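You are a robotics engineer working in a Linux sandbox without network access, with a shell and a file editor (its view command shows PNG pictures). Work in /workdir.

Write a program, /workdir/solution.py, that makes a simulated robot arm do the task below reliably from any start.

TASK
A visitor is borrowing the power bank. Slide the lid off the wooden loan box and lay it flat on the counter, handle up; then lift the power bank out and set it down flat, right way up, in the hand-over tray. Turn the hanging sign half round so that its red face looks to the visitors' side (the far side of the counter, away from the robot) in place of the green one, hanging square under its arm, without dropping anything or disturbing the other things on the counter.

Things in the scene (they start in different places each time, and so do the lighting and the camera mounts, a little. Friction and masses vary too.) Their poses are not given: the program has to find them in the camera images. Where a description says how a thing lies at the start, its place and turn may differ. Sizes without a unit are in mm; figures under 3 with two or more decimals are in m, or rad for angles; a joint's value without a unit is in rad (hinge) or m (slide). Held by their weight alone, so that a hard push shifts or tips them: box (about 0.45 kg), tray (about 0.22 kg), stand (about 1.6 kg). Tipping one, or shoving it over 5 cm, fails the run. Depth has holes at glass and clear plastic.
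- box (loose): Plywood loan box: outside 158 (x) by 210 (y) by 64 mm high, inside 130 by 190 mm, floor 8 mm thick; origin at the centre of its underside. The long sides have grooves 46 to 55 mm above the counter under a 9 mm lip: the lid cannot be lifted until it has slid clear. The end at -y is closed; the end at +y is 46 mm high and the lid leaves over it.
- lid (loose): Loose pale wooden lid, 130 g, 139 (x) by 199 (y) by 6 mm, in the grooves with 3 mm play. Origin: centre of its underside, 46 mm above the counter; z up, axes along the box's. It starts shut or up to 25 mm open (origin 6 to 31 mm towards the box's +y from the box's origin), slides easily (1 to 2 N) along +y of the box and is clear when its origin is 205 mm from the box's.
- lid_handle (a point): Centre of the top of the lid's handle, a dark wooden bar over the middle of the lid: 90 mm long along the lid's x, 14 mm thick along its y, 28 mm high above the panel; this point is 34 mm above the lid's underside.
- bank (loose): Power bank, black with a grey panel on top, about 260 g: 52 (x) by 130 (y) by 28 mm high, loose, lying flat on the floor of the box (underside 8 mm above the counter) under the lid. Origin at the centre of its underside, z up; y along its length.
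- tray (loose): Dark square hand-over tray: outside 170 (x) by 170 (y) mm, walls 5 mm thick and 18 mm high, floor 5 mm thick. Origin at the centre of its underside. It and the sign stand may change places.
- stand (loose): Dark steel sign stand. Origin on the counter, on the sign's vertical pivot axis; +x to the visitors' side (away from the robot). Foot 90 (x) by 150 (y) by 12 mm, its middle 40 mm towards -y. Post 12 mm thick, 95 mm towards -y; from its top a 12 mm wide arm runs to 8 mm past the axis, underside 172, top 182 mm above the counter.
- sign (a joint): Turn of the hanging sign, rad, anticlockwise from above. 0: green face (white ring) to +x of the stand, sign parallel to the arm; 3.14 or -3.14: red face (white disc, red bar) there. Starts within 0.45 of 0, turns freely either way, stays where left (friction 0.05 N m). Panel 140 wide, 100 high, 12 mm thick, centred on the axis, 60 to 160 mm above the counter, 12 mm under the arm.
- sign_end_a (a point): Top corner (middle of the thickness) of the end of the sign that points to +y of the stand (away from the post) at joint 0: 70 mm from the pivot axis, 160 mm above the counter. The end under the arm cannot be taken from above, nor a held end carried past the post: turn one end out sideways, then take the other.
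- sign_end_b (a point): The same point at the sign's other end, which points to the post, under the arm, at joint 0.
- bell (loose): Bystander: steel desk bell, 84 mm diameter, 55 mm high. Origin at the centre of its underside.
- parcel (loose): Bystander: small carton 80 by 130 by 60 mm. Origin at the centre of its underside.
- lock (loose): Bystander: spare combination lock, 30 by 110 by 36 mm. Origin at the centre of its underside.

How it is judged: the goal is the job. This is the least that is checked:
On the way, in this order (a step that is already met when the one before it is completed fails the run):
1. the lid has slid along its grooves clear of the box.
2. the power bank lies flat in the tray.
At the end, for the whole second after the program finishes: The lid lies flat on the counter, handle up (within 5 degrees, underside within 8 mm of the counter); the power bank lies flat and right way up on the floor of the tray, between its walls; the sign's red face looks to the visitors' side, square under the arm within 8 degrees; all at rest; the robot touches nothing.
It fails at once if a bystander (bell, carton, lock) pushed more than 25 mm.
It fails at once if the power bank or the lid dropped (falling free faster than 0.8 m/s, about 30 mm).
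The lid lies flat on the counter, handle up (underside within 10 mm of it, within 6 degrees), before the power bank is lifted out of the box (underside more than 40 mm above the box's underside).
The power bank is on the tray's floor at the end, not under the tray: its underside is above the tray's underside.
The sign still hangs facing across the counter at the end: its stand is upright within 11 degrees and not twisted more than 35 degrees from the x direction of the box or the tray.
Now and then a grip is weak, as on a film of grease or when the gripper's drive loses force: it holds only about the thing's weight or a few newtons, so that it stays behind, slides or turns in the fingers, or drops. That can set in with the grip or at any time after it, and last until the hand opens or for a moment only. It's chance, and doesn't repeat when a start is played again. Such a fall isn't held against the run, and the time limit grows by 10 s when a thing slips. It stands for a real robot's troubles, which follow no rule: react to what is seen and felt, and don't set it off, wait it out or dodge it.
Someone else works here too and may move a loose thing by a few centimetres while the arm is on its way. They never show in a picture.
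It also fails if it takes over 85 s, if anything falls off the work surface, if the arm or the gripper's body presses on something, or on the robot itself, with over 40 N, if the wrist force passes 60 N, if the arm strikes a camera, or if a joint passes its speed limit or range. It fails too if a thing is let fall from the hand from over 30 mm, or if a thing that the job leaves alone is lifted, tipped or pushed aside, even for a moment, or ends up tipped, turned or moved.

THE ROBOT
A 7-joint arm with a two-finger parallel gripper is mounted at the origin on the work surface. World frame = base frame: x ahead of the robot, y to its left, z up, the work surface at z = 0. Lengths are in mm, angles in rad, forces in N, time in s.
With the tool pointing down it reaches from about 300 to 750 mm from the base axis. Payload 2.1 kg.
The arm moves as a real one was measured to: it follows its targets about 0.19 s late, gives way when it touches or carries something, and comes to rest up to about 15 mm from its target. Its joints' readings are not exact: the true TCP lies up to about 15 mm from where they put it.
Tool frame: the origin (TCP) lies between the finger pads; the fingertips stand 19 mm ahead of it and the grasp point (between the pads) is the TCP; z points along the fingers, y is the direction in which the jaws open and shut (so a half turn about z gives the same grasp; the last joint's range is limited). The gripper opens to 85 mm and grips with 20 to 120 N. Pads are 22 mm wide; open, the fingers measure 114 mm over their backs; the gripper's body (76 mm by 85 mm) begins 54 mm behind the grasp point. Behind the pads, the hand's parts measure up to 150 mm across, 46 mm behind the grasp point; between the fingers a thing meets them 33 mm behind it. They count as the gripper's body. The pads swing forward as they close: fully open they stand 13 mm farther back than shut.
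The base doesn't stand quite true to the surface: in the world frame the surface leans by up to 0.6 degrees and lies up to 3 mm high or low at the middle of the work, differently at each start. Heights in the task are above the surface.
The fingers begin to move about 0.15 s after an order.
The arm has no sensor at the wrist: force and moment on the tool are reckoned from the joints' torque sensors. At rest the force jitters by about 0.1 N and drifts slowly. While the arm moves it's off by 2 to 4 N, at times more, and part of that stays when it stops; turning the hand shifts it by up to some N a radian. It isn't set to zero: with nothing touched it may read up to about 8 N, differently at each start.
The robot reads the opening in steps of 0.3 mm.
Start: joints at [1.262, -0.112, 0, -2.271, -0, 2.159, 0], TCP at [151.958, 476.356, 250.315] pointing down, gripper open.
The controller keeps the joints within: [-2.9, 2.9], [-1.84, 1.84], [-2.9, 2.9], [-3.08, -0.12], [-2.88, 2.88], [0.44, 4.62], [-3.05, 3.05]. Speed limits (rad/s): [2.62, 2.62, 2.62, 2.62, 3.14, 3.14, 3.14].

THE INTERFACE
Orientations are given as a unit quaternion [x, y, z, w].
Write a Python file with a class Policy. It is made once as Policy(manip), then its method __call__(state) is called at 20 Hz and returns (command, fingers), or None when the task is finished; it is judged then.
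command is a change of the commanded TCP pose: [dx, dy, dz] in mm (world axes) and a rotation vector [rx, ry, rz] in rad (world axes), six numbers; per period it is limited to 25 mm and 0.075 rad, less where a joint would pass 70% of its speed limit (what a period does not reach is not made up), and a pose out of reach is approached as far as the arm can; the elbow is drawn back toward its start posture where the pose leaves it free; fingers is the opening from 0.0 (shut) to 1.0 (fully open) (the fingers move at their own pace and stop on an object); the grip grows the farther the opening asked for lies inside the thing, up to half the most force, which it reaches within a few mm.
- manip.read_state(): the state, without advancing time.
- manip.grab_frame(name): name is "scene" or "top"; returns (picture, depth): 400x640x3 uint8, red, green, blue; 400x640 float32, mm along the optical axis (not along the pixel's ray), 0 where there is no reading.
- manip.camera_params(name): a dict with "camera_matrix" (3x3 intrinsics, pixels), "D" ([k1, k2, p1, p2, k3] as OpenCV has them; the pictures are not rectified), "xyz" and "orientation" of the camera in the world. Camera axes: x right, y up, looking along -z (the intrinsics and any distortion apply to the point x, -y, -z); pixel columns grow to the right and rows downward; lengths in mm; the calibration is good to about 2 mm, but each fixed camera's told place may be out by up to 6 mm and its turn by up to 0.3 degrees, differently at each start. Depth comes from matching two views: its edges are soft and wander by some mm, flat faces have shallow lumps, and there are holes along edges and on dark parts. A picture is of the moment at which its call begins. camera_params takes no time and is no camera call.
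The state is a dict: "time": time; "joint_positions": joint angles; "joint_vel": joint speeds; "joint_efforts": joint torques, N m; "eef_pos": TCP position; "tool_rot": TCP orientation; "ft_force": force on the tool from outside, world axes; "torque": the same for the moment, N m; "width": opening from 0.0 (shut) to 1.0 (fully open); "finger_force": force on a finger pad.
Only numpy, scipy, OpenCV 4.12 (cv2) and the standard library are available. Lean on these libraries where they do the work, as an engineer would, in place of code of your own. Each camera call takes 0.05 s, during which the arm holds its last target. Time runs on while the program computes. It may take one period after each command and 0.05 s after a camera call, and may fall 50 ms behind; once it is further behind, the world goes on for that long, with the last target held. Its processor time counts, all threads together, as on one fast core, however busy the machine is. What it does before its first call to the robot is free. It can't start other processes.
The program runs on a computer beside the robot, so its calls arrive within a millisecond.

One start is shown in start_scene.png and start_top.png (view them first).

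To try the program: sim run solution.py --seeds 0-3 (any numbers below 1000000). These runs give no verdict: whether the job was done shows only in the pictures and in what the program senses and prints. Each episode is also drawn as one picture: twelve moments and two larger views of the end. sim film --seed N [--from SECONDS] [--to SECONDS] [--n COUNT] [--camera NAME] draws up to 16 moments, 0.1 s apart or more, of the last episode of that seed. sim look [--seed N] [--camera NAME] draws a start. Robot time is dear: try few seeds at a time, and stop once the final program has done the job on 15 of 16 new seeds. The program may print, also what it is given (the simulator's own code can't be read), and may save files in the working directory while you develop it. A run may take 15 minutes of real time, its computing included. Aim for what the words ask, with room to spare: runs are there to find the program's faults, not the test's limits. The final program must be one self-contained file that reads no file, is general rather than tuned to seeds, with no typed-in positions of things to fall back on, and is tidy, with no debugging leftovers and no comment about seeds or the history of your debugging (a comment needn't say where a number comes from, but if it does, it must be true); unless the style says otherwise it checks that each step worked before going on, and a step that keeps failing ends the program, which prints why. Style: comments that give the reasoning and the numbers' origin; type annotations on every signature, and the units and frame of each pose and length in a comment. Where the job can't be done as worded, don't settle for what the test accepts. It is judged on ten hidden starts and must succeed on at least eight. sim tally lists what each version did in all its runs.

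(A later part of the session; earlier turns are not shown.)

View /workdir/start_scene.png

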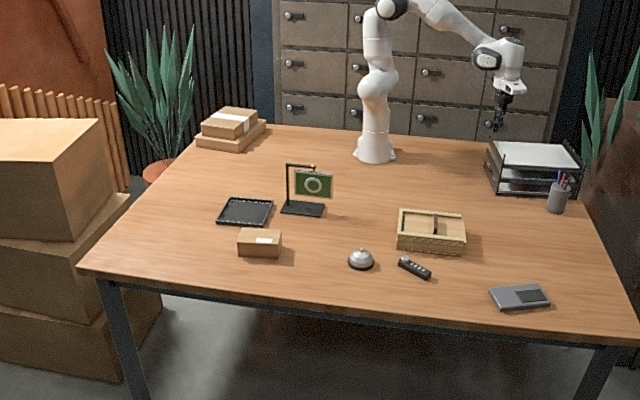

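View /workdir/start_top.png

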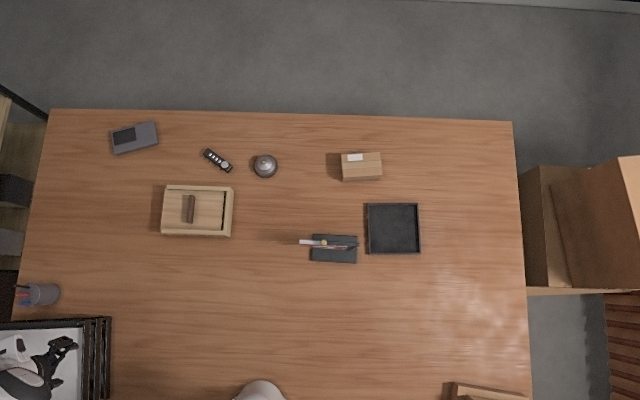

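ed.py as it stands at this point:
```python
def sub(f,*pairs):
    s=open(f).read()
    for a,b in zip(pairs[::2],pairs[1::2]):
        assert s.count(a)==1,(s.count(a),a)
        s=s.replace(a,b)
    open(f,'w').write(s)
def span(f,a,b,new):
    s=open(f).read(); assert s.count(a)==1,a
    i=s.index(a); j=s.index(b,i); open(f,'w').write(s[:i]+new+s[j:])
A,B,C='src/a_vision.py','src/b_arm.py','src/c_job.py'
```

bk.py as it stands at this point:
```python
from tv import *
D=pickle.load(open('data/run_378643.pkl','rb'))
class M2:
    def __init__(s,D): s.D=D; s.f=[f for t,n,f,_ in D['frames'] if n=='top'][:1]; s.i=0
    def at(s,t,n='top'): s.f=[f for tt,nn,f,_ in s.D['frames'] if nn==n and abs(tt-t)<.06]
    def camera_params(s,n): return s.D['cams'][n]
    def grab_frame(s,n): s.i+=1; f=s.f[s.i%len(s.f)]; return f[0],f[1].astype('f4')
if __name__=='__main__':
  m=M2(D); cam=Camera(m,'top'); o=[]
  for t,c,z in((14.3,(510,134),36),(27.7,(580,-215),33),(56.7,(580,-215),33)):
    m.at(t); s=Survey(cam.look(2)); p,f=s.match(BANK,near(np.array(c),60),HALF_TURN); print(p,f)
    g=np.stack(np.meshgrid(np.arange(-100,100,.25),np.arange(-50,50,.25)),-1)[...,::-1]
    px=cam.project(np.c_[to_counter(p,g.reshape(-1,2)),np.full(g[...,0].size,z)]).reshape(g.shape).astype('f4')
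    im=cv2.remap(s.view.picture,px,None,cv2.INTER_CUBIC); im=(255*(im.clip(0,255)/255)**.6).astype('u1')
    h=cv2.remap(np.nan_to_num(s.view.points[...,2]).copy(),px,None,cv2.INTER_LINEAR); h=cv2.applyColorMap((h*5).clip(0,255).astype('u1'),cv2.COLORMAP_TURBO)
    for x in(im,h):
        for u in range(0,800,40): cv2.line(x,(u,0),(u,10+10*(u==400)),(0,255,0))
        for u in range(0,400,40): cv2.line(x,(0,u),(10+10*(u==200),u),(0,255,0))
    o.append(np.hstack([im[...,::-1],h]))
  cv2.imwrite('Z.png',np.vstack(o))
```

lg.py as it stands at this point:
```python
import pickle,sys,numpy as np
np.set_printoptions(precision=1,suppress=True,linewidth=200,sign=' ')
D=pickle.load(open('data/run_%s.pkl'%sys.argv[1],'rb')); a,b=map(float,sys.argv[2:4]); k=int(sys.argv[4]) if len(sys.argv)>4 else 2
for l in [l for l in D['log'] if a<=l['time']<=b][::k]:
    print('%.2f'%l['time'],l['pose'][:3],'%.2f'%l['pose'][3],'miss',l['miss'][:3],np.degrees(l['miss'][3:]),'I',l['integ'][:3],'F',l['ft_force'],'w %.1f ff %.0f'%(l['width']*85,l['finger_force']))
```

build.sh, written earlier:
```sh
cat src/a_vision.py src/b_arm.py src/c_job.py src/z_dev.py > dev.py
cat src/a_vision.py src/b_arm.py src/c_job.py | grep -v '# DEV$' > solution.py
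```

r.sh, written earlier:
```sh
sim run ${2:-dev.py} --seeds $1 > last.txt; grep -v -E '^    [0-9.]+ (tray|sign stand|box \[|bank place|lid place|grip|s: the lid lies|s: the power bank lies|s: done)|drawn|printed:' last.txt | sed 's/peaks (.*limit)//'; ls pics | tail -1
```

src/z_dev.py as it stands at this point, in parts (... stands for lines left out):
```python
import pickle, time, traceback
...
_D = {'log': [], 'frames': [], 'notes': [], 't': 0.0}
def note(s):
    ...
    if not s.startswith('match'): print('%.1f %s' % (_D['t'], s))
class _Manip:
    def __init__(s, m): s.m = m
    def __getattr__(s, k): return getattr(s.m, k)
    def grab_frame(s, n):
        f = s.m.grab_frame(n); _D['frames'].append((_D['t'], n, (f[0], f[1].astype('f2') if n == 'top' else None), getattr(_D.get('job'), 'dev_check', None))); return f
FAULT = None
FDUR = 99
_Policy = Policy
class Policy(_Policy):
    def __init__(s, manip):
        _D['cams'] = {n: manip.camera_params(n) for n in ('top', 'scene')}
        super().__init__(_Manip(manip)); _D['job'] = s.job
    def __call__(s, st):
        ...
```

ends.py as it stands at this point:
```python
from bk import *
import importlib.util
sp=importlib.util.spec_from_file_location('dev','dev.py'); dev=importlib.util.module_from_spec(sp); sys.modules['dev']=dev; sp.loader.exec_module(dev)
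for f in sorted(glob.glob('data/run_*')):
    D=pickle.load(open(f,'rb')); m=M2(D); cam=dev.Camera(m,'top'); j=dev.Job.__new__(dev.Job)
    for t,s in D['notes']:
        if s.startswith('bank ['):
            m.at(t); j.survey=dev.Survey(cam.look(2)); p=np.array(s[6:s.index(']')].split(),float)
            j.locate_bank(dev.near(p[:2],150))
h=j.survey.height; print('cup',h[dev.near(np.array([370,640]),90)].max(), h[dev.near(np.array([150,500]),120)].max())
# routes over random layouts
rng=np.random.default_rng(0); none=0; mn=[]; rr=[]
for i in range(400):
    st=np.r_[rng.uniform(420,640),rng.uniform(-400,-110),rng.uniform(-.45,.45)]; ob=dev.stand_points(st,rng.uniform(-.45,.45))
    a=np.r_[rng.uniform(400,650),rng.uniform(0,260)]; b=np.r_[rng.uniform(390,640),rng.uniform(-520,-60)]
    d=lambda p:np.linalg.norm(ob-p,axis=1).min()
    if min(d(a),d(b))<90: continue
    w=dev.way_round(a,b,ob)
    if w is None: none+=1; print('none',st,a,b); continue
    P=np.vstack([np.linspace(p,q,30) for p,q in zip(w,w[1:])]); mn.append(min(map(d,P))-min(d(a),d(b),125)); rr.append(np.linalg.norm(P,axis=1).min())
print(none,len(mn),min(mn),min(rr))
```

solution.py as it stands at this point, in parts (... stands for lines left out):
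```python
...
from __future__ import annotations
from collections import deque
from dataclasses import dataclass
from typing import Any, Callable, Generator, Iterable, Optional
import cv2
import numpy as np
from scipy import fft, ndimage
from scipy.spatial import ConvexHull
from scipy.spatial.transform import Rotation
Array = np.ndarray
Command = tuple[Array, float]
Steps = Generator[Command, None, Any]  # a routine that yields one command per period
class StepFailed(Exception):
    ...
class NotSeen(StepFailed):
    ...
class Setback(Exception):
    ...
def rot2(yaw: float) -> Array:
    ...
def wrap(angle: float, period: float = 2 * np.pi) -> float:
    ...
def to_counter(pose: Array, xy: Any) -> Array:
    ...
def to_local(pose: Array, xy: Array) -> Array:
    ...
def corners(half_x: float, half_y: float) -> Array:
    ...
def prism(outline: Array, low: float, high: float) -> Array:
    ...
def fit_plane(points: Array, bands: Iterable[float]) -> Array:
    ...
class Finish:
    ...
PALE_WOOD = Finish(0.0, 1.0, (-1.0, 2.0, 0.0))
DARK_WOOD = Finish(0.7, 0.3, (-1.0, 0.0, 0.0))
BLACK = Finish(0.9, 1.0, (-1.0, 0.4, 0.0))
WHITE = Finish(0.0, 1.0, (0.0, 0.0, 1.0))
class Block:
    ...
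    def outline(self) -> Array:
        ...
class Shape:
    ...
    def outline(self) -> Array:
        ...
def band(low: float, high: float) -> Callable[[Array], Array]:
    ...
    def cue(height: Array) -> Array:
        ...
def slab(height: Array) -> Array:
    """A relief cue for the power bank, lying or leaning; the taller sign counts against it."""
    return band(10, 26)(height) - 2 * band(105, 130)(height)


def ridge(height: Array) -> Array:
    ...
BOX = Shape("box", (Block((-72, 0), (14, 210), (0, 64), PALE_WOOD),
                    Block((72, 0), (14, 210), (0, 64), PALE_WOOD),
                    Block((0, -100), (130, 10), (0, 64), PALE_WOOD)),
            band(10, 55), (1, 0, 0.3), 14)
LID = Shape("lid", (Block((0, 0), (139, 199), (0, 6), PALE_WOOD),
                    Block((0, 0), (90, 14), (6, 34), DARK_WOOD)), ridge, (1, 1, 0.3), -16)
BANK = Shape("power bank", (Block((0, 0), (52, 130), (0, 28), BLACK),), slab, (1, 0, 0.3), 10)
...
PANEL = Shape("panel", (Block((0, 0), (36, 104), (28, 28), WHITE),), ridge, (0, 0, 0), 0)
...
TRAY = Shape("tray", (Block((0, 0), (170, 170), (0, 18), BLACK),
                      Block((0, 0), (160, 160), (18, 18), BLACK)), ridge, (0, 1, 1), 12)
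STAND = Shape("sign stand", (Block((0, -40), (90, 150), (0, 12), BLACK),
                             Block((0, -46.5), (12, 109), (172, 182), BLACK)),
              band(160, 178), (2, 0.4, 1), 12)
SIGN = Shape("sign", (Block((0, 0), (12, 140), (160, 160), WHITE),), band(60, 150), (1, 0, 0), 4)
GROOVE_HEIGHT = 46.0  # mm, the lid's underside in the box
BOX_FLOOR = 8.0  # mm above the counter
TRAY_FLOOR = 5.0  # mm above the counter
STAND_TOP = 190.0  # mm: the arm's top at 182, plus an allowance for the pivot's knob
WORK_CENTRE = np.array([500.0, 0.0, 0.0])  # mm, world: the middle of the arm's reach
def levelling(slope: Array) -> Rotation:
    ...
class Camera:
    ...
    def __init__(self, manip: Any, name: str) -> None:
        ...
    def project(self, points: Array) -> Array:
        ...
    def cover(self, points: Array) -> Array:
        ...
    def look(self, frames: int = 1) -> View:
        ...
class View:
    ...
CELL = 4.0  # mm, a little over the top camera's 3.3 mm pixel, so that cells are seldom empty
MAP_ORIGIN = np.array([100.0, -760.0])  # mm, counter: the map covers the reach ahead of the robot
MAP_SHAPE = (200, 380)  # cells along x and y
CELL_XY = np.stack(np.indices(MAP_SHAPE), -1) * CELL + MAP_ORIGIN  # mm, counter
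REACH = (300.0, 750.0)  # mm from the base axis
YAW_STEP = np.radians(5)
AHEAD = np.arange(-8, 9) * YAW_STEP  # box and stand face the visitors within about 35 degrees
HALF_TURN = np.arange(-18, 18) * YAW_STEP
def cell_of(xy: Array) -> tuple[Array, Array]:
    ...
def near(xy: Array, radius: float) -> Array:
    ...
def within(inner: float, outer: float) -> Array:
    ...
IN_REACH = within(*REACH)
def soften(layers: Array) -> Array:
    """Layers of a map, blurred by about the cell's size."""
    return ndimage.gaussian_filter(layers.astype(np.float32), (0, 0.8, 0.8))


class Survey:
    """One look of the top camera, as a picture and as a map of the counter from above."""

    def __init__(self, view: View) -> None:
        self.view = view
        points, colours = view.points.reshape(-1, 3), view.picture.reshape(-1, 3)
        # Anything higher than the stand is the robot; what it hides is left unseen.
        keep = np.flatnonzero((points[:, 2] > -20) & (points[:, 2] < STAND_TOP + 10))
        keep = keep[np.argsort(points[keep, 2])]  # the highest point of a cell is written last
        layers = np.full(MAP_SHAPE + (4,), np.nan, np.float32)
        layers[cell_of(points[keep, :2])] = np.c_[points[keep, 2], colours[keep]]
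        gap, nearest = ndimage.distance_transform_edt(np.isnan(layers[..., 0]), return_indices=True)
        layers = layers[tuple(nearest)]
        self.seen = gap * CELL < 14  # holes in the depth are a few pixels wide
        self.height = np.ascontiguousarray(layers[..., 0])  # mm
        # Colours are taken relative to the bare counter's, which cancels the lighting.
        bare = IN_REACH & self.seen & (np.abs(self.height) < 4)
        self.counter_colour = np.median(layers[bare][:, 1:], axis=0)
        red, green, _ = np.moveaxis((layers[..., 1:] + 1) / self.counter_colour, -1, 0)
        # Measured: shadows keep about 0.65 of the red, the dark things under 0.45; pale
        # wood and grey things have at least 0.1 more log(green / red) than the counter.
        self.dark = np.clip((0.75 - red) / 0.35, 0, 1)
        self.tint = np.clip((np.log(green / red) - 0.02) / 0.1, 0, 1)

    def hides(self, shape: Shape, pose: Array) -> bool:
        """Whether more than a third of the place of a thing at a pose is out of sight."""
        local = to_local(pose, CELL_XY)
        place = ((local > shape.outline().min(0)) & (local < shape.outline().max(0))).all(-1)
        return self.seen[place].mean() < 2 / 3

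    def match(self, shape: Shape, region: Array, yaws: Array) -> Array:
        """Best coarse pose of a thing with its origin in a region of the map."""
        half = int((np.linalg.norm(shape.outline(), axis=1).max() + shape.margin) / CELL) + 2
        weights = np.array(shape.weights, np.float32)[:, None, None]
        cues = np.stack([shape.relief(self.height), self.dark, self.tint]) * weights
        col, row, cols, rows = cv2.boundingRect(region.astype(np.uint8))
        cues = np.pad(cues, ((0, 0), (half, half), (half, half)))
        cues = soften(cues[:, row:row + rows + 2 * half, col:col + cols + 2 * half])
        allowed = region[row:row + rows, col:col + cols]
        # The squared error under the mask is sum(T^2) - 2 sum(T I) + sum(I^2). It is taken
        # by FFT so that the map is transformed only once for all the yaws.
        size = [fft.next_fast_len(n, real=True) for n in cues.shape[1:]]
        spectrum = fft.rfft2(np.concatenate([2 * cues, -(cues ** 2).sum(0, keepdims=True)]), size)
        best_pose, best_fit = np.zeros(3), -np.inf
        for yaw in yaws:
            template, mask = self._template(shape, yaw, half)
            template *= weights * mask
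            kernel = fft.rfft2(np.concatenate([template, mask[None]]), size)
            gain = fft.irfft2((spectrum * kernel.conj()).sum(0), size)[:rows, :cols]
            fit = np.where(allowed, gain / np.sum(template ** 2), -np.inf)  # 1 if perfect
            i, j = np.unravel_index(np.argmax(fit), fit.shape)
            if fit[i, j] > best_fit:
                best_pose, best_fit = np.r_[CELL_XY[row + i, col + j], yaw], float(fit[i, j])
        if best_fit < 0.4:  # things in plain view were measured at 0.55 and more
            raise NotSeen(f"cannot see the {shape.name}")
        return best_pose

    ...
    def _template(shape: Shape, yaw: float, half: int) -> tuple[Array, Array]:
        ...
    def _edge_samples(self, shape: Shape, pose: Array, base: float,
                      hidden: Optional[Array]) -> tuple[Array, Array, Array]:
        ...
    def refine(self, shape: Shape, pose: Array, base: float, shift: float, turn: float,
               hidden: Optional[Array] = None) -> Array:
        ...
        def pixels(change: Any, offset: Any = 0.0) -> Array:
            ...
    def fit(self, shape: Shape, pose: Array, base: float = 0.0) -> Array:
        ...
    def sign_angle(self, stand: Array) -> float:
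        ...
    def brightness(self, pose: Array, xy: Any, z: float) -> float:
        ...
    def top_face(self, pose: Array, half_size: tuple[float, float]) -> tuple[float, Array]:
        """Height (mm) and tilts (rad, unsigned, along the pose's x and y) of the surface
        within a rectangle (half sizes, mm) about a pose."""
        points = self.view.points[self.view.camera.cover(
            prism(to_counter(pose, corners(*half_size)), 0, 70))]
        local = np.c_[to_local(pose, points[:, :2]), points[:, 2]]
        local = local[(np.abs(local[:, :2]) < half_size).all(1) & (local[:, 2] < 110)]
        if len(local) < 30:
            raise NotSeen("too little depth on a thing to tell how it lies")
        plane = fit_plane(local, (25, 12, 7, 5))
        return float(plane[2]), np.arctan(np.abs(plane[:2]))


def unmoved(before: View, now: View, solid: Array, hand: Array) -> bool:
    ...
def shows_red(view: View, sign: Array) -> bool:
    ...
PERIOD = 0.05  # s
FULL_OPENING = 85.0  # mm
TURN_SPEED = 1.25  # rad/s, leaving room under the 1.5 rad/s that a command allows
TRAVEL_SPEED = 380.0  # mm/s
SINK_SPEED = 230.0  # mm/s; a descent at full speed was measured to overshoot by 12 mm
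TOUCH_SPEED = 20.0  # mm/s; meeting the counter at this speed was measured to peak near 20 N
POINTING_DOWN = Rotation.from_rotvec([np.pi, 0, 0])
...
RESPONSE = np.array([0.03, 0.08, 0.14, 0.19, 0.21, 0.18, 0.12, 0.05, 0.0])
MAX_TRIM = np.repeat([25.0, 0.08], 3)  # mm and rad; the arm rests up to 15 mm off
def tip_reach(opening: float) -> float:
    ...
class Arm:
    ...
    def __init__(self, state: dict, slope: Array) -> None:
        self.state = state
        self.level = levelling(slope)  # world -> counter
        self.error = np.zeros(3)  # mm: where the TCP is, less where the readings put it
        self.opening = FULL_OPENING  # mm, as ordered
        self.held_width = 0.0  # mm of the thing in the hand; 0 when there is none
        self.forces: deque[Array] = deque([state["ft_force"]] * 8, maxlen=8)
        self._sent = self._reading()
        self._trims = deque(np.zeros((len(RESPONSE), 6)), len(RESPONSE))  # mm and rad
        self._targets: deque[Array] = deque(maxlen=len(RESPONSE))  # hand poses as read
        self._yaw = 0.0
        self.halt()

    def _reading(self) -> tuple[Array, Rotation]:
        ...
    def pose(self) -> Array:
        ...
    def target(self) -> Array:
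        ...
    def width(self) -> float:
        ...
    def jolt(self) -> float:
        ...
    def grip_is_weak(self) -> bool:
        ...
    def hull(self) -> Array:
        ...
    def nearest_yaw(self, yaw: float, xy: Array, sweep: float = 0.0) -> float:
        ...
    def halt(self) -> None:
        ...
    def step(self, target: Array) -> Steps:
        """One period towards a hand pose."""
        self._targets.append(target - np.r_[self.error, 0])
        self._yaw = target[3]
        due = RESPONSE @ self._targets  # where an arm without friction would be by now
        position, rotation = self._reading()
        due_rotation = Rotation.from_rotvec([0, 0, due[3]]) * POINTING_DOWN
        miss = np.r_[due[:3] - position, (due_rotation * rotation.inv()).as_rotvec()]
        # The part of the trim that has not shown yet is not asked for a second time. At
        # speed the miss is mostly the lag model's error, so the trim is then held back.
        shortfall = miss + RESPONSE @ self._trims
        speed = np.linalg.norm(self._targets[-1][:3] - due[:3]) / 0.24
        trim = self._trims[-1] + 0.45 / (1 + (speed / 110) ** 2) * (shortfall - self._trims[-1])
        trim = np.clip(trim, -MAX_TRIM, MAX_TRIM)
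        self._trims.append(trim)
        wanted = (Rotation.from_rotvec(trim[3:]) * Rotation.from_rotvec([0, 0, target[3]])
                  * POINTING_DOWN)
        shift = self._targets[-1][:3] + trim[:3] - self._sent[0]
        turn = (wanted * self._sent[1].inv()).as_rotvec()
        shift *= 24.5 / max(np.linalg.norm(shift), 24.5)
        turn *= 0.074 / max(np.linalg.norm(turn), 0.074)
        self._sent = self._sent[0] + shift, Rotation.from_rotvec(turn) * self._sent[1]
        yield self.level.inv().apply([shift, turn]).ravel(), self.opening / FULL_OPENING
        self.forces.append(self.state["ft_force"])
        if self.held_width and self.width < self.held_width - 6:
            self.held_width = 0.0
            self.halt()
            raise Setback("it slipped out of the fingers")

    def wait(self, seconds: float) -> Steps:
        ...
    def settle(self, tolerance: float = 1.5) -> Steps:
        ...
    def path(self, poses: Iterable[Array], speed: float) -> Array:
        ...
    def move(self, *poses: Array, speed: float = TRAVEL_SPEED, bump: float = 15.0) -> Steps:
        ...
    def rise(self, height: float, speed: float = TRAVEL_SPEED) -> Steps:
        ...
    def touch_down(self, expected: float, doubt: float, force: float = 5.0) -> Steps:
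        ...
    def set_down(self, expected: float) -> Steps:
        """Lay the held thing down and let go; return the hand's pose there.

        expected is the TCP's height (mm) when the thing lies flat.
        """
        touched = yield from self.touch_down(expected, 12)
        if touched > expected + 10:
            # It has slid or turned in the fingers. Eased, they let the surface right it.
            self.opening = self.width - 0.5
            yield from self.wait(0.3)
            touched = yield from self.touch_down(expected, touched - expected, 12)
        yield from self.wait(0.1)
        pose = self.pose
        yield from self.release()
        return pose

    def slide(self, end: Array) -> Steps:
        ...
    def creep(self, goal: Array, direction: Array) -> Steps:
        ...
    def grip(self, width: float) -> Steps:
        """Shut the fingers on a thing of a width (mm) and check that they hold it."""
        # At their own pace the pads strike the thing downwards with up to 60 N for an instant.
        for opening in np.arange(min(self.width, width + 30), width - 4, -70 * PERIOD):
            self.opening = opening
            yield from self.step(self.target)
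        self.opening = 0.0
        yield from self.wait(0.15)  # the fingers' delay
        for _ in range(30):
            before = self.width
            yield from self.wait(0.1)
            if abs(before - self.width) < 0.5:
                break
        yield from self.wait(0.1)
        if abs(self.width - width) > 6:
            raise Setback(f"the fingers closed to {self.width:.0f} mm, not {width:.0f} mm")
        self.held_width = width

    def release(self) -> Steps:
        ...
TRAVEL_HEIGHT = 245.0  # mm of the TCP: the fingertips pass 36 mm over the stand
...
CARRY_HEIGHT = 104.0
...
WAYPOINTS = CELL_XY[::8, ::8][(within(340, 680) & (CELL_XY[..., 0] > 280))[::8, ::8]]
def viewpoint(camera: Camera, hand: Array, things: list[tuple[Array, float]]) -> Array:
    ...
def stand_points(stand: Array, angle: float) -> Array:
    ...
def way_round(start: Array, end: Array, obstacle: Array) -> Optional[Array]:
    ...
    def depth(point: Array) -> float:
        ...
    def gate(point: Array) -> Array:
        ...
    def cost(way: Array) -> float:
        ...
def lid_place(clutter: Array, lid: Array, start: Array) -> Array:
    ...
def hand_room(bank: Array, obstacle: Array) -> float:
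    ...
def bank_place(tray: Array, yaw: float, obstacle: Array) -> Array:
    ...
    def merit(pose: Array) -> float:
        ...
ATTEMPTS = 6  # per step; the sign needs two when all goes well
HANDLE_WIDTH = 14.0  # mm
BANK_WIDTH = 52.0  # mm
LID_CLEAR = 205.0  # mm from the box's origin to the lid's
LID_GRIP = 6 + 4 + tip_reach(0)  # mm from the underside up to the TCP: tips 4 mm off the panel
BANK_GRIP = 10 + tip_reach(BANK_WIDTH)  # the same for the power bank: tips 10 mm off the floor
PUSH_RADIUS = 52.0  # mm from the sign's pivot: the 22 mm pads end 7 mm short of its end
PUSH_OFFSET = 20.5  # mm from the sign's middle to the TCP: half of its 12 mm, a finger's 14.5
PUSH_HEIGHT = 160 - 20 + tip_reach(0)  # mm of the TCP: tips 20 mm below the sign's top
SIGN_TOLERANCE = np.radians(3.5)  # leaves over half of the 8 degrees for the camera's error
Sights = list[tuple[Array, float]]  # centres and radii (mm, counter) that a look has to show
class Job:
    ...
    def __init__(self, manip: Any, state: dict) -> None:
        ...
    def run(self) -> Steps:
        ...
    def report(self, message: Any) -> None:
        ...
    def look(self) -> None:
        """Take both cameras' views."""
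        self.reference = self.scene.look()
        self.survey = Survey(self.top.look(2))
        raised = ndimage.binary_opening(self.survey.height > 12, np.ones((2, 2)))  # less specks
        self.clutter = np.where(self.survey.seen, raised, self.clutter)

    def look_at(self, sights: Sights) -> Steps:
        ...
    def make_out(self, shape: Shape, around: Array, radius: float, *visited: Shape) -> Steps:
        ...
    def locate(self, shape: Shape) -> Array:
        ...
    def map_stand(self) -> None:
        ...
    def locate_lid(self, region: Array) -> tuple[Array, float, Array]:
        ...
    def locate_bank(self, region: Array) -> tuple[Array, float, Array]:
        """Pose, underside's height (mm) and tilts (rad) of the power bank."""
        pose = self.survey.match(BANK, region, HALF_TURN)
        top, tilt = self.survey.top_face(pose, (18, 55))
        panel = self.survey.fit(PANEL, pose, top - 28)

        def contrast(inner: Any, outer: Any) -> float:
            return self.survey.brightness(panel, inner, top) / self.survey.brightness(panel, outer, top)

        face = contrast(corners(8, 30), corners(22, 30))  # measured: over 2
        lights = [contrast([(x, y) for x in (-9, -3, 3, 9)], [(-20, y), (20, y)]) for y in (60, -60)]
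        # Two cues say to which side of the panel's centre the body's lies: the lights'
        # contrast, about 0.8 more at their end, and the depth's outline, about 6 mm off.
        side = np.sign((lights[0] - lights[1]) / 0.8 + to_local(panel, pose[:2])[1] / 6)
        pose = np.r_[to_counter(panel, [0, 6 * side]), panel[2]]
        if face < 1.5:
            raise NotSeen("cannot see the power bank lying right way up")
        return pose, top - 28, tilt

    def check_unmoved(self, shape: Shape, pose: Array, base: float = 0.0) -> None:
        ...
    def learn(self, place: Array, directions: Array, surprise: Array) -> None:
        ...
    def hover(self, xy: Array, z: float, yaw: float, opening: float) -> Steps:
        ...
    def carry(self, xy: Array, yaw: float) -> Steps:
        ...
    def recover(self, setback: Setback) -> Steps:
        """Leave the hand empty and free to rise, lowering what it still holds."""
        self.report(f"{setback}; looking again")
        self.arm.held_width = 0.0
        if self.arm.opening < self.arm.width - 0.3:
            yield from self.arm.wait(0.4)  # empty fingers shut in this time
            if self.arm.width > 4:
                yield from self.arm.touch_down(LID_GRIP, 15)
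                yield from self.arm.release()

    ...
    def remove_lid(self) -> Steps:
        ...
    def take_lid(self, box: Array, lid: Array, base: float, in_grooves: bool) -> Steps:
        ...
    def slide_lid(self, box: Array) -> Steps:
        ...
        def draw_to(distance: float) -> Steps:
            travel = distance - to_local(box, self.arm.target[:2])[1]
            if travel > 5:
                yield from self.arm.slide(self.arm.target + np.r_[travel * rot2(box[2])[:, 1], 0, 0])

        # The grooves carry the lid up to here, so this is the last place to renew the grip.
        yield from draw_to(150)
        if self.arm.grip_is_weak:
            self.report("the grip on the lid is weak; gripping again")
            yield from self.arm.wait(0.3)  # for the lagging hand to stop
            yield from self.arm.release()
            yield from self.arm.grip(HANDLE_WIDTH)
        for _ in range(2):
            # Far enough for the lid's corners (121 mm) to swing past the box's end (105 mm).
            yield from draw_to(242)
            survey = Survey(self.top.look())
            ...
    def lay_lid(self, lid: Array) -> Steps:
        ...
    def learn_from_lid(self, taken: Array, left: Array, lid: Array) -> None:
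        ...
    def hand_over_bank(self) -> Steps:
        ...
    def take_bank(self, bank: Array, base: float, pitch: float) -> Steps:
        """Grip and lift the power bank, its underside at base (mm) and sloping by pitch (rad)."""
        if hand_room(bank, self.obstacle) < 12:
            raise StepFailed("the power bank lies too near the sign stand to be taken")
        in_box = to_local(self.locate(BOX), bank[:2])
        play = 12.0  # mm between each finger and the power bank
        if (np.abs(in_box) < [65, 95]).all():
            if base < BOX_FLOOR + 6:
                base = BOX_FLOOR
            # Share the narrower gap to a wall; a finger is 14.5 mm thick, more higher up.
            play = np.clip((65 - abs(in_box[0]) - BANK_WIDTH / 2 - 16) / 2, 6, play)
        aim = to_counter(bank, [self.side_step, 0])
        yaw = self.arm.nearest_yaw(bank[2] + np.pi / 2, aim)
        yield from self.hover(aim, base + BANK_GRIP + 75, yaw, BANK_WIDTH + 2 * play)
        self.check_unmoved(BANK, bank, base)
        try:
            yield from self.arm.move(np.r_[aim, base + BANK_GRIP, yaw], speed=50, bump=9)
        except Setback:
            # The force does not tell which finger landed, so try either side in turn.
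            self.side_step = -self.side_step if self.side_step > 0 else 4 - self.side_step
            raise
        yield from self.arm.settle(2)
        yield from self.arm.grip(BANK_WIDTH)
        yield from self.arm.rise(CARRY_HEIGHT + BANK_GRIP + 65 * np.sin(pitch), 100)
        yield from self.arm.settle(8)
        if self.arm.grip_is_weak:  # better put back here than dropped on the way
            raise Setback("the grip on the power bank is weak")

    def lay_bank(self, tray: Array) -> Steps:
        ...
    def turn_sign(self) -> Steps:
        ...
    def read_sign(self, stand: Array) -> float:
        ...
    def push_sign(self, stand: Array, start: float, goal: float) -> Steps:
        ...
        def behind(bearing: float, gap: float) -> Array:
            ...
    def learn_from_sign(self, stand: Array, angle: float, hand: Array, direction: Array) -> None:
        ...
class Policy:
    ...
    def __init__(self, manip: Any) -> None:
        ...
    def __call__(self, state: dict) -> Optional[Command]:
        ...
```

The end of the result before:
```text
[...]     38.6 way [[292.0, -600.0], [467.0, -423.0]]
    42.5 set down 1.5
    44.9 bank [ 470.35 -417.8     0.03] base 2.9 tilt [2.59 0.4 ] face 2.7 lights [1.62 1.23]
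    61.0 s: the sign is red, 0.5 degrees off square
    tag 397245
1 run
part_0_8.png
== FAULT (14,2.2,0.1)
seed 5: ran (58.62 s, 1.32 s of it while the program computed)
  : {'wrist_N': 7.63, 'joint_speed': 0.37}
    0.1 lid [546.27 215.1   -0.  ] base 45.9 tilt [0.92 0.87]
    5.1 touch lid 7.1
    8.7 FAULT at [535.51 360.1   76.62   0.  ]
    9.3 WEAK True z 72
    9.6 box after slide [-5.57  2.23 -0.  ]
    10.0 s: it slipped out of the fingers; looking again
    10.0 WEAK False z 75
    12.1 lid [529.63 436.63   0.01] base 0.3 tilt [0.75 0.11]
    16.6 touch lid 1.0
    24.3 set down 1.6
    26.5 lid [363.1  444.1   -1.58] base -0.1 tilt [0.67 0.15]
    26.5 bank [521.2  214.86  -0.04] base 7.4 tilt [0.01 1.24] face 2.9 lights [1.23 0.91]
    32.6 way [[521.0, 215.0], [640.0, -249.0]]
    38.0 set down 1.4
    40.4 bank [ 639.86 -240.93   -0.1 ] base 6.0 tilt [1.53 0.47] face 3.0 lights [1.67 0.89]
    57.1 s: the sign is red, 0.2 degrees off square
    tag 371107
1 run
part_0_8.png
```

```bash
cd /workdir; python3 - <<'E'
from ed import *
sub(A,'''yaws: Array) -> Array:
        """Best coarse pose of a thing with its origin in a region of the map."""''','''yaws: Array, least: float = 0.3) -> Array:
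        """Best coarse pose of a thing with its origin in a region of the map.

        The fit (bare counter 0, perfect 1) has to reach least. In plain view the thin sign
        was measured at about 0.5, the power bank at over 0.75 and the rest in between or more.
        """''',"if best_fit < 0.4:  # things in plain view were measured at 0.55 and more","if best_fit < least:","  # 1 if perfect","")
sub(C,"self.survey.match(BANK, region, HALF_TURN)","self.survey.match(BANK, region, HALF_TURN, 0.5)")
E
sh build.sh; cat > cl.py <<'E'
from bk import *
import importlib.util
sp=importlib.util.spec_from_file_location('dev','dev.py'); dev=importlib.util.module_from_spec(sp); sys.modules['dev']=dev; sp.loader.exec_module(dev)
from scipy import ndimage
D=pickle.load(open('data/run_371107.pkl','rb')); m=M2(D); cam=dev.Camera(m,'top'); o=[]; cl=np.ones(dev.MAP_SHAPE,bool)
for t in(0.1,12.1,26.5):
    m.at(t); s=dev.Survey(cam.look(2)); r=ndimage.binary_opening(s.height>12,np.ones((2,2))); cl=np.where(s.seen,r,cl)
    h=cv2.applyColorMap(np.clip(s.height*1.3+20,0,255).astype('u1'),cv2.COLORMAP_TURBO); h[~s.seen]=0
    o.append(np.hstack([h[::-1,::-1],np.dstack([cl[::-1,::-1]*255]*3).astype('u1')]))
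cv2.imwrite('Z.png',cv2.resize(np.vstack(o),None,fx=2,fy=2,interpolation=0))
E
python3 cl.py
sed "s/^FAULT = None/FAULT = (52,1.0,1.6)/; s/^FDUR = 99/FDUR = 1.2/; s/\[self.side_step, 0\]/[self.side_step, 14 * ('f0' not in _D)]/" dev.py > fault.py; sh r.sh 6 fault.py | grep -v -E "unmoved|end cues|learn|sign -?[0-9]|bank in box"
```

View /workdir/Z.png

```text
seed 6: ran (27.22 s, 0.88 s of it while the program computed)
  : {'wrist_N': 7.34, 'joint_speed': 0.39}
    0.1 lid [489.03 209.93   0.04] base 46.1 tilt [0.67 0.76]
    4.6 touch lid 9.6
    9.1 box after slide [-3.2  0.9 -0. ]
    12.3 set down 4.6
    14.5 lid [458.77 508.1   -1.54] base 0.1 tilt [0.02 0.11]
    14.5 bank [479.32 176.38   0.09] base 7.8 tilt [2.63 1.28] face 2.6 lights [1.92 0.87]
    20.8 FAULT at [477.   193.02 114.92   1.66]
    21.0 way [[478.0, 190.0], [457.0, -71.0]]
    21.4 WEAK True z 132
    22.2 s: it slipped out of the fingers; looking again
    22.2 WEAK False z 136
    24.2 bank [457.63 114.64  -1.69] base 62.6 tilt [34.27 24.55] face 1.5 lights [0.85 0.95]
    24.2 s: cannot see the power bank lying right way up; looking more widely
    25.7 bank [463.36 137.17   0.18] base 38.7 tilt [10.26 30.34] face 1.5 lights [1.11 0.95]
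    25.7 s: giving up: cannot see the power bank lying right way up
    tag 406986
1 run
part_0_8.png
```

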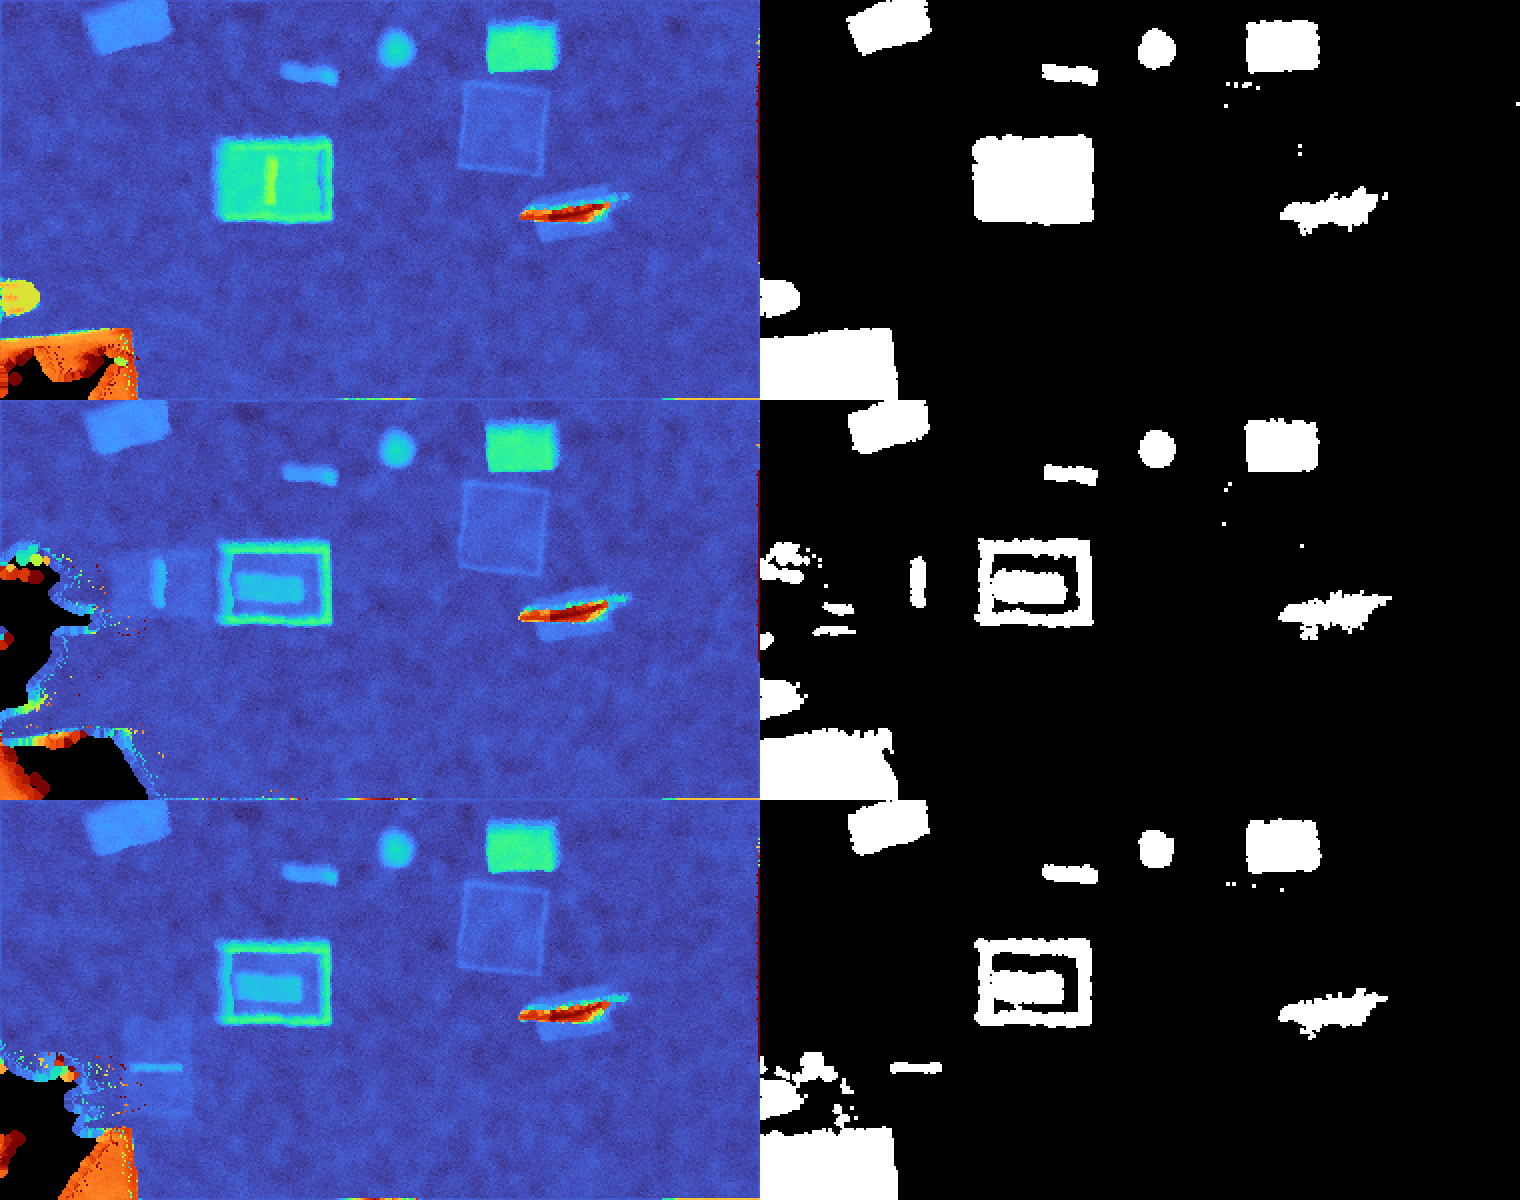

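```bash
cd /workdir; cat > lean.py <<'E'
from bk import *
D=pickle.load(open('data/run_406986.pkl','rb')); m=M2(D); cam=Camera(m,'top'); m.at(25.7); s=Survey(cam.look(2))
u,v=cam.project(np.array([[470,150,40.]]))[0].astype(int)
a=cv2.resize(s.view.picture[v-45:v+45,u-55:u+55].astype('u1')[...,::-1],None,fx=6,fy=6,interpolation=cv2.INTER_CUBIC)
h=cv2.resize(cv2.applyColorMap(np.clip(np.nan_to_num(s.view.points[v-45:v+45,u-55:u+55,2])*2+20,0,255).astype('u1'),cv2.COLORMAP_TURBO),None,fx=6,fy=6,interpolation=0)
sc=[f for t,n,f,_ in D['frames'] if n=='scene'][-1][0]
cv2.imwrite('Z.png',np.hstack([a,h,cv2.resize(sc[160:250,360:470,::-1],None,fx=6,fy=6,interpolation=cv2.INTER_CUBIC)]))
E
python3 lean.py; cp data/run_406986.pkl data/lean1.pk; python3 lg.py 406986 20.6 22.4 2
```

View /workdir/Z.png

```text
20.63 [ 478.6  193.5   91.1] 1.66 miss [-0.5 -3.1  0.8] [-0.7 -0.3 -0. ] I [-3.3 -1.5 16.7] F [-2.7  1.  -2.5] w 50.5 ff 63
20.73 [ 478.1  193.4  104.3] 1.66 miss [-0.  -3.1 -2.4] [-0.8 -0.2 -0. ] I [-3.2 -2.3 15.6] F [-2.6  2.2 -3.1] w 50.5 ff 63
20.83 [ 477.   193.   114.9] 1.66 miss [ 1.  -2.7 -3.2] [-0.9 -0.3 -0. ] I [-2.7 -3.  14.6] F [-2.2  2.5 -2.9] w 50.5 ff 63
20.93 [ 476.1  192.3  123.5] 1.66 miss [ 1.9 -2.  -3. ] [-0.8 -0.3 -0.2] I [-1.9 -3.5 13.8] F [-2.6  2.1 -3.6] w 50.5 ff 63
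21.03 [ 475.9  191.5  129.9] 1.67 miss [ 2.2 -1.3 -3.2] [-0.7 -0.2 -0.3] I [-1.1 -3.7 12.8] F [-2.9  1.6 -3.8] w 50.5 ff 63
21.13 [ 476.   190.6  133.3] 1.67 miss [ 1.9 -1.6 -3.6] [-0.5 -0.1 -0.3] I [-0.7 -4.1 11.7] F [-2.6  1.7 -3.7] w 50.5 ff 63
21.23 [ 476.7  188.2  133.8] 1.67 miss [ 0.8 -3.8 -3.3] [-0.3 -0.  -0.3] I [-0.7 -5.2 11. ] F [-2.7  3.1 -3.8] w 51.2 ff 30
21.33 [ 478.4  181.6  133.4] 1.66 miss [-1.7 -7.3 -2.7] [-0.1 -0.1  0. ] I [-1.1 -6.6 10.6] F [-2.4  3.9 -2.4] w 51.5 ff 20
21.43 [ 480.1  167.7  131.7] 1.64 miss [-4.6 -9.7 -1.1] [ 0.2 -0.2  0.7] I [-1.8 -8.  10.6] F [-2.5  4.4 -1.5] w 51.5 ff 11
21.53 [ 480.3  145.3  129.8] 1.63 miss [-6.5 -9.3  0.9] [ 0.5 -0.6  1.1] I [-2.6 -9.1 10.7] F [-3.1  5.1 -1.9] w 51.8 ff 3
21.63 [ 479.8  115.7  129.8] 1.62 miss [-8.2 -5.8  0.8] [ 0.7 -0.9  1.2] I [-3.5 -9.7 10.9] F [-0.4  4.6  0.3] w 52.2 ff 0
21.73 [ 478.7   83.7  132.2] 1.61 miss [-9.2 -1.4 -1.6] [ 0.7 -0.9  1.4] I [-4.6 -9.8 10.7] F [-1.9  3.3  2.4] w 52.2 ff 0
21.83 [ 475.7   52.9  135.1] 1.60 miss [-8.5  1.5 -4.4] [ 0.6 -0.8  1.3] I [-5.6 -9.6 10.2] F [-1.1  4.1  0. ] w 52.2 ff 0
21.93 [ 471.3   22.7  136.5] 1.59 miss [-6.3  3.8 -5.8] [ 0.5 -0.8  1.2] I [-6.3 -9.1  9.4] F [-1.9  4.5  0.6] w 52.2 ff 0
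22.03 [466.6  -6.1 136.7] 1.59 miss [-3.7  5.3 -6.1] [ 0.3 -0.6  1.1] I [-6.8 -8.3  8.5] F [-2.1  4.3  0.3] w 52.2 ff 0
22.13 [462.1 -32.1 136.2] 1.58 miss [-1.2  6.6 -5.6] [ 0.2 -0.5  1. ] I [-6.9 -7.   7.5] F [-2.8  3.8  1.2] w 51.8 ff 0
22.23 [458.4 -53.2 135.5] 1.58 miss [ 0.  0.  0.] [ 0.1 -0.4  0. ] I [-6.6 -7.2  7.8] F [-3.2  3.1  2. ] w 38.8 ff 0
22.33 [455.9 -67.4 134.7] 1.58 miss [  2.5  14.1   0.9] [ 0.  -0.3  0.1] I [-5.2  0.6  8.7] F [-3.8  2.4  0.5] w 23.7 ff 0
```

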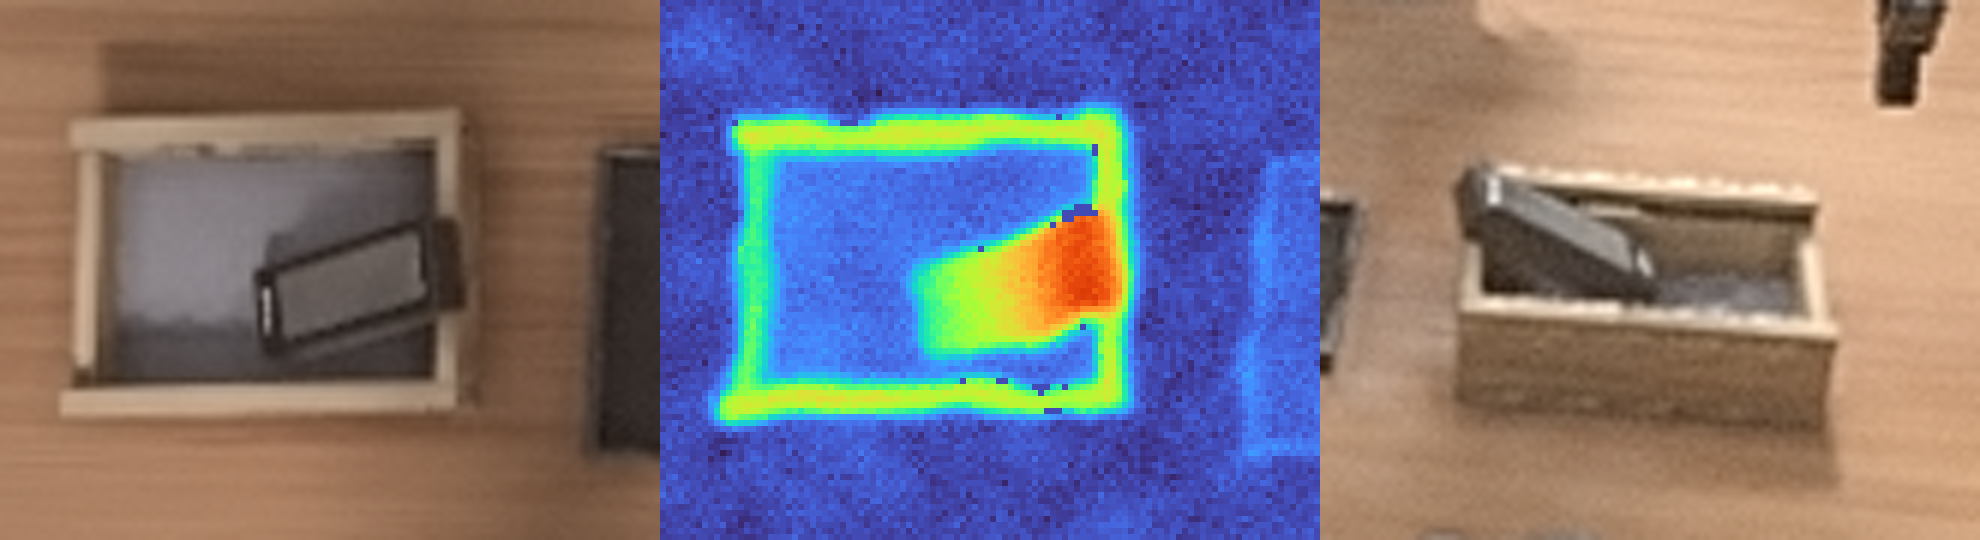

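```bash
cd /workdir; python3 - <<'E'
from ed import *
sub(A,'''    """A relief cue for the power bank, lying or leaning; the taller sign counts against it."""
    return band(10, 26)(height) - 2 * band(105, 130)(height)''','''    """A relief cue for the power bank, lying or leaning: things over 32 mm wide count,
    which leaves out the box's walls, and the tall sign counts against it."""
    wide = cv2.morphologyEx(height, cv2.MORPH_OPEN, cv2.getStructuringElement(cv2.MORPH_ELLIPSE, (9, 9)))
    return band(10, 26)(wide) - 2 * band(115, 140)(height)''',
"def __init__(self, view: View) -> None:\n        self.view = view\n",'''def __init__(self, view: View, hand: Array) -> None:
        """hand: corners (mm, counter frame) of a solid round the gripper."""
        self.view = view
''','''        # Anything higher than the stand is the robot; what it hides is left unseen.
        keep = np.flatnonzero((points[:, 2] > -20) & (points[:, 2] < STAND_TOP + 10))
''','''        # Anything well above the stand is the robot. What it hides is left unseen, and so
        # is a border of 3 pixels, where its depth is blurred into the counter's.
        robot = (view.points[..., 2] > STAND_TOP + 25) | view.camera.cover(hand)
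        robot = cv2.dilate(robot.astype(np.uint8), np.ones((7, 7))).ravel()
        keep = np.flatnonzero((points[:, 2] > -20) & (robot == 0))
''',"local[:, 2] < 110)","local[:, 2] < 120)")
sub(B,"        self.held_width = 0.0  # mm of","        self.gripping = False  # from the order to grip until the release\n        self.held_width = 0.0  # mm of",
'''        # At their own pace the pads''','''        self.gripping = True
        # At their own pace the pads''','''        self.held_width = 0.0
        self.opening = min(''','''        self.gripping, self.held_width = False, 0.0
        self.opening = min(''','''            # It has slid or turned in the fingers. Eased, they let the surface right it.
            self.opening = self.width - 0.5
''','''            # It has slid or turned in the fingers. Eased to about 15 N (the grip was
            # measured to grow by 25 N per mm), they let the surface right it.
            self.opening = self.held_width - 0.6
''')
sub(C,"Survey(self.top.look(2))","Survey(self.top.look(2), self.arm.hull())","Survey(self.top.look())","Survey(self.top.look(), self.arm.hull())",
"        raised = ndimage.binary_opening(self.survey.height > 12, np.ones((2, 2)))  # less specks\n        self.clutter = np.where(self.survey.seen, raised, self.clutter)",
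"        # The shallow tray shows by its colour only; the opening removes specks of noise.\n        taken = ndimage.binary_opening((self.survey.height > 12) | (self.survey.dark > 0.95), np.ones((2, 2)))\n        self.clutter = np.where(self.survey.seen, taken, self.clutter)",
"contrast(corners(8, 30), corners(22, 30))","contrast(corners(8, 12), corners(22, 12))","if face < 1.5","if face < 1.4",
'''        if self.arm.opening < self.arm.width - 0.3:
            yield from self.arm.wait(0.4)  # empty fingers shut in this time
            if self.arm.width > 4:
                yield from self.arm.touch_down(LID_GRIP, 15)
                yield from self.arm.release()
''','''        if self.arm.gripping:
            self.arm.opening = 0.0
            yield from self.arm.wait(0.5)  # empty fingers shut in this time
            if self.arm.width > 4:
                yield from self.arm.touch_down(LID_GRIP, 15)
            yield from self.arm.release()
''','''        pose = np.r_[to_counter(panel, [0, 6 * side]), panel[2]]
''','''        if tilt[1] < 0.2:  # the panel is fitted as level; if steep, the depth's outline is better
            pose[:2] = to_counter(panel, [0, 6 * side])
        pose[2] = panel[2]
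''')
E
sh build.sh; cat > ends.py <<'E'
from bk import *
import importlib.util
sp=importlib.util.spec_from_file_location('dev','dev.py'); dev=importlib.util.module_from_spec(sp); sys.modules['dev']=dev; sp.loader.exec_module(dev)
out=[]; dev.note=out.append
for f in sorted(glob.glob('data/run_*')):
    D=pickle.load(open(f,'rb')); m=M2(D); cam=dev.Camera(m,'top'); j=dev.Job.__new__(dev.Job)
    for t,s in D['notes']:
        if s.startswith('bank ['):
            m.at(t); j.survey=dev.Survey(cam.look(2),dev.prism(dev.corners(5,5),0,1)); out.clear()
            try: j.locate_bank(dev.IN_REACH)
            except Exception as e: out.append(str(e))
            print(s[:32],'|',out[0][-5:],*out[1:])
E
python3 ends.py
sed "s/^FAULT = None/FAULT = (52,1.0,1.6)/; s/^FDUR = 99/FDUR = 1.2/; s/\[self.side_step, 0\]/[self.side_step, 14 * ('f0' not in _D)]/" dev.py > fault.py; sh r.sh 6 fault.py | grep -v -E "unmoved|end cues|learn|sign -?[0-9]"
```

```text
bank [476.54 223.69  -0.06] base |  0.89 end cues 0.98 6.3 bank [476.54 223.69  -0.06] base 6.6 tilt [0.56 0.06] face 2.8 lights [1.99 1.01]
bank [ 450.96 -403.65    0.08] b |  0.92 end cues 0.95 5.6 bank [ 450.96 -403.65    0.08] base 3.4 tilt [2.22 0.06] face 2.9 lights [1.91 0.97]
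bank [489.93 208.48  -0.09] base |  0.89 end cues 1.24 9.3 bank [489.93 208.48  -0.09] base 7.3 tilt [5.21 0.94] face 3.2 lights [2.3  1.07]
bank [ 545.32 -457.3     0.01] b |  0.92 end cues 0.60 7.3 bank [ 545.51 -457.3     0.  ] base 4.9 tilt [3.01 0.68] face 2.8 lights [2.03 1.43]
bank [598.49 175.84  -0.09] base |  0.87 end cues 1.49 6.3 bank [598.49 175.84  -0.09] base 9.2 tilt [1.71 0.66] face 3.3 lights [2.44 0.95]
bank [ 480.67 -438.87    0.02] b |  0.95 end cues 0.62 8.9 bank [ 480.67 -438.87    0.02] base 3.5 tilt [1.32 1.14] face 3.0 lights [1.59 0.97]
bank [600.25 132.11  -0.14] base |  0.84 end cues 0.71 5.9 bank [600.25 132.11  -0.14] base 8.2 tilt [0.54 0.29] face 3.1 lights [1.57 0.87]
bank [ 570.85 -207.84    1.5 ] b |  0.90 end cues -1.02 -7.0 bank [ 570.75 -207.75    1.5 ] base 5.2 tilt [1.79 0.87] face 2.4 lights [1.25 2.27]
bank [521.2  214.86  -0.04] base |  0.91 end cues 0.34 11.0 bank [521.12 214.93  -0.05] base 7.4 tilt [1.8 1.5] face 3.1 lights [1.24 0.9 ]
bank [ 639.86 -240.93   -0.1 ] b |  0.91 end cues 0.78 6.9 bank [ 639.86 -240.93   -0.1 ] base 6.1 tilt [1.38 0.48] face 3.3 lights [1.67 0.89]
bank [415.38 164.64   0.23] base |  0.86 end cues 0.71 9.3 bank [415.36 164.51   0.23] base 8.4 tilt [1.11 1.6 ] face 2.5 lights [1.58 0.87]
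bank [ 428.97 -513.67   -0.04] b |  0.93 end cues 1.07 7.8 bank [ 428.96 -513.71   -0.04] base 4.5 tilt [1.29 0.85] face 3.4 lights [2.18 1.11]
bank [467.65  74.56  -0.05] base |  0.90 end cues 0.85 7.5 bank [467.65  74.56  -0.05] base 7.0 tilt [0.05 0.01] face 3.9 lights [1.79 0.94]
bank [ 601.1  -250.44   -0.05] b |  0.92 end cues 1.20 8.4 bank [ 601.1  -250.44   -0.05] base 5.0 tilt [0.71 2.12] face 3.8 lights [2.2 1. ]
bank [575.31 113.97   0.1 ] base |  0.91 end cues 0.88 8.0 bank [575.31 113.97   0.1 ] base 7.7 tilt [1.98 0.27] face 3.2 lights [1.57 0.7 ]
bank [ 468.86 -408.91   -0.04] b |  0.94 end cues 1.57 2.9 bank [ 468.86 -408.91   -0.04] base 4.2 tilt [2.51 0.07] face 3.3 lights [2.14 0.56]
bank [615.91  -7.62   0.13] base |  0.89 end cues 1.18 5.6 bank [615.91  -7.62   0.13] base 7.7 tilt [0.07 0.22] face 3.3 lights [2.08 0.9 ]
bank [ 403.74 -249.34    0.04] b |  0.95 end cues 1.55 7.3 bank [ 403.74 -249.34    0.04] base 4.1 tilt [0.07 0.14] face 3.4 lights [2.22 0.67]
bank [553.86 254.38   0.13] base |  0.89 end cues 1.35 11.9 bank [553.98 254.32   0.13] base 7.7 tilt [1.78 0.2 ] face 3.7 lights [2.09 0.74]
bank [414.7   26.76  -0.21] base |  0.96 end cues 0.87 6.8 bank [414.54  26.66  -0.21] base 0.9 tilt [1.29 0.57] face 3.2 lights [1.93 1.06]
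bank [ 470.35 -417.8     0.03] b |  0.94 end cues 0.39 7.9 bank [ 470.35 -417.8     0.03] base 3.0 tilt [2.88 0.34] face 2.7 lights [1.62 1.23]
bank [630.07 175.34  -0.1 ] base |  0.87 end cues 0.69 10.7 bank [630.04 175.44  -0.1 ] base 8.5 tilt [0.3  0.07] face 2.4 lights [1.68 0.99]
bank [ 585.67 -257.75    0.17] b |  0.94 end cues 0.96 8.0 bank [ 585.67 -257.75    0.17] base -1.6 tilt [4.18 0.81] face 3.1 lights [1.9  0.94]
bank [ 519.63 -446.48    0.07] b |  0.91 end cues 0.83 8.7 bank [ 519.63 -446.48    0.07] base 3.4 tilt [0.34 0.41] face 3.4 lights [1.67 0.85]
bank [479.32 176.38   0.09] base |  0.88 end cues 1.04 9.5 bank [479.25 176.41   0.09] base 7.9 tilt [0.34 1.35] face 2.6 lights [1.91 0.87]
bank [457.63 114.64  -1.69] base |  0.89 too little depth on a thing to tell how it lies
bank [463.36 137.17   0.18] base |  0.84 end cues 0.11 -9.1 bank [460.   140.     0.18] base 39.2 tilt [ 8.54 30.54] face 1.6 lights [1.12 1.01]
seed 6: ran (64.43 s, 1.38 s of it while the program computed)
  : {'wrist_N': 20.78, 'joint_speed': 0.38}
    0.1 lid [489.03 209.93   0.04] base 46.1 tilt [0.64 0.77]
    4.7 touch lid 9.6
    9.2 box after slide [-3.1  1.  -0. ]
    12.4 set down 4.6
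    14.6 lid [458.67 508.33  -1.54] base 0.4 tilt [0.57 0.32]
    14.6 bank [479.26 176.44   0.09] base 7.4 tilt [0.61 2.22] face 2.6 lights [1.89 0.87]
    14.6 bank in box [  2.9  -11.96] 0.06 play 10.0
    21.0 FAULT at [477.18 193.12 114.96   1.66]
    21.1 way [[478.0, 190.0], [457.0, -71.0]]
    21.6 WEAK True z 133
    22.4 s: it slipped out of the fingers; looking again
    22.4 WEAK False z 137
    24.8 s: cannot see the power bank; looking more widely
    26.0 bank [460.   136.     0.18] base 41.6 tilt [ 6.   30.39] face 1.9 lights [0.99 0.97]
    26.0 bank in box [-17.23 -50.23] 0.15 play 6.0
    31.9 way [[460.0, 136.0], [458.0, -72.0]]
    34.9 set down 28.4
    37.5 set down again -2.1
    39.9 bank [460.21 -66.23  -0.01] base 5.4 tilt [0.01 0.63] face 2.5 lights [1.7  0.99]
    62.8 s: the sign is red, 2.9 degrees off square
    tag 406986
1 run
part_0_8.png
```

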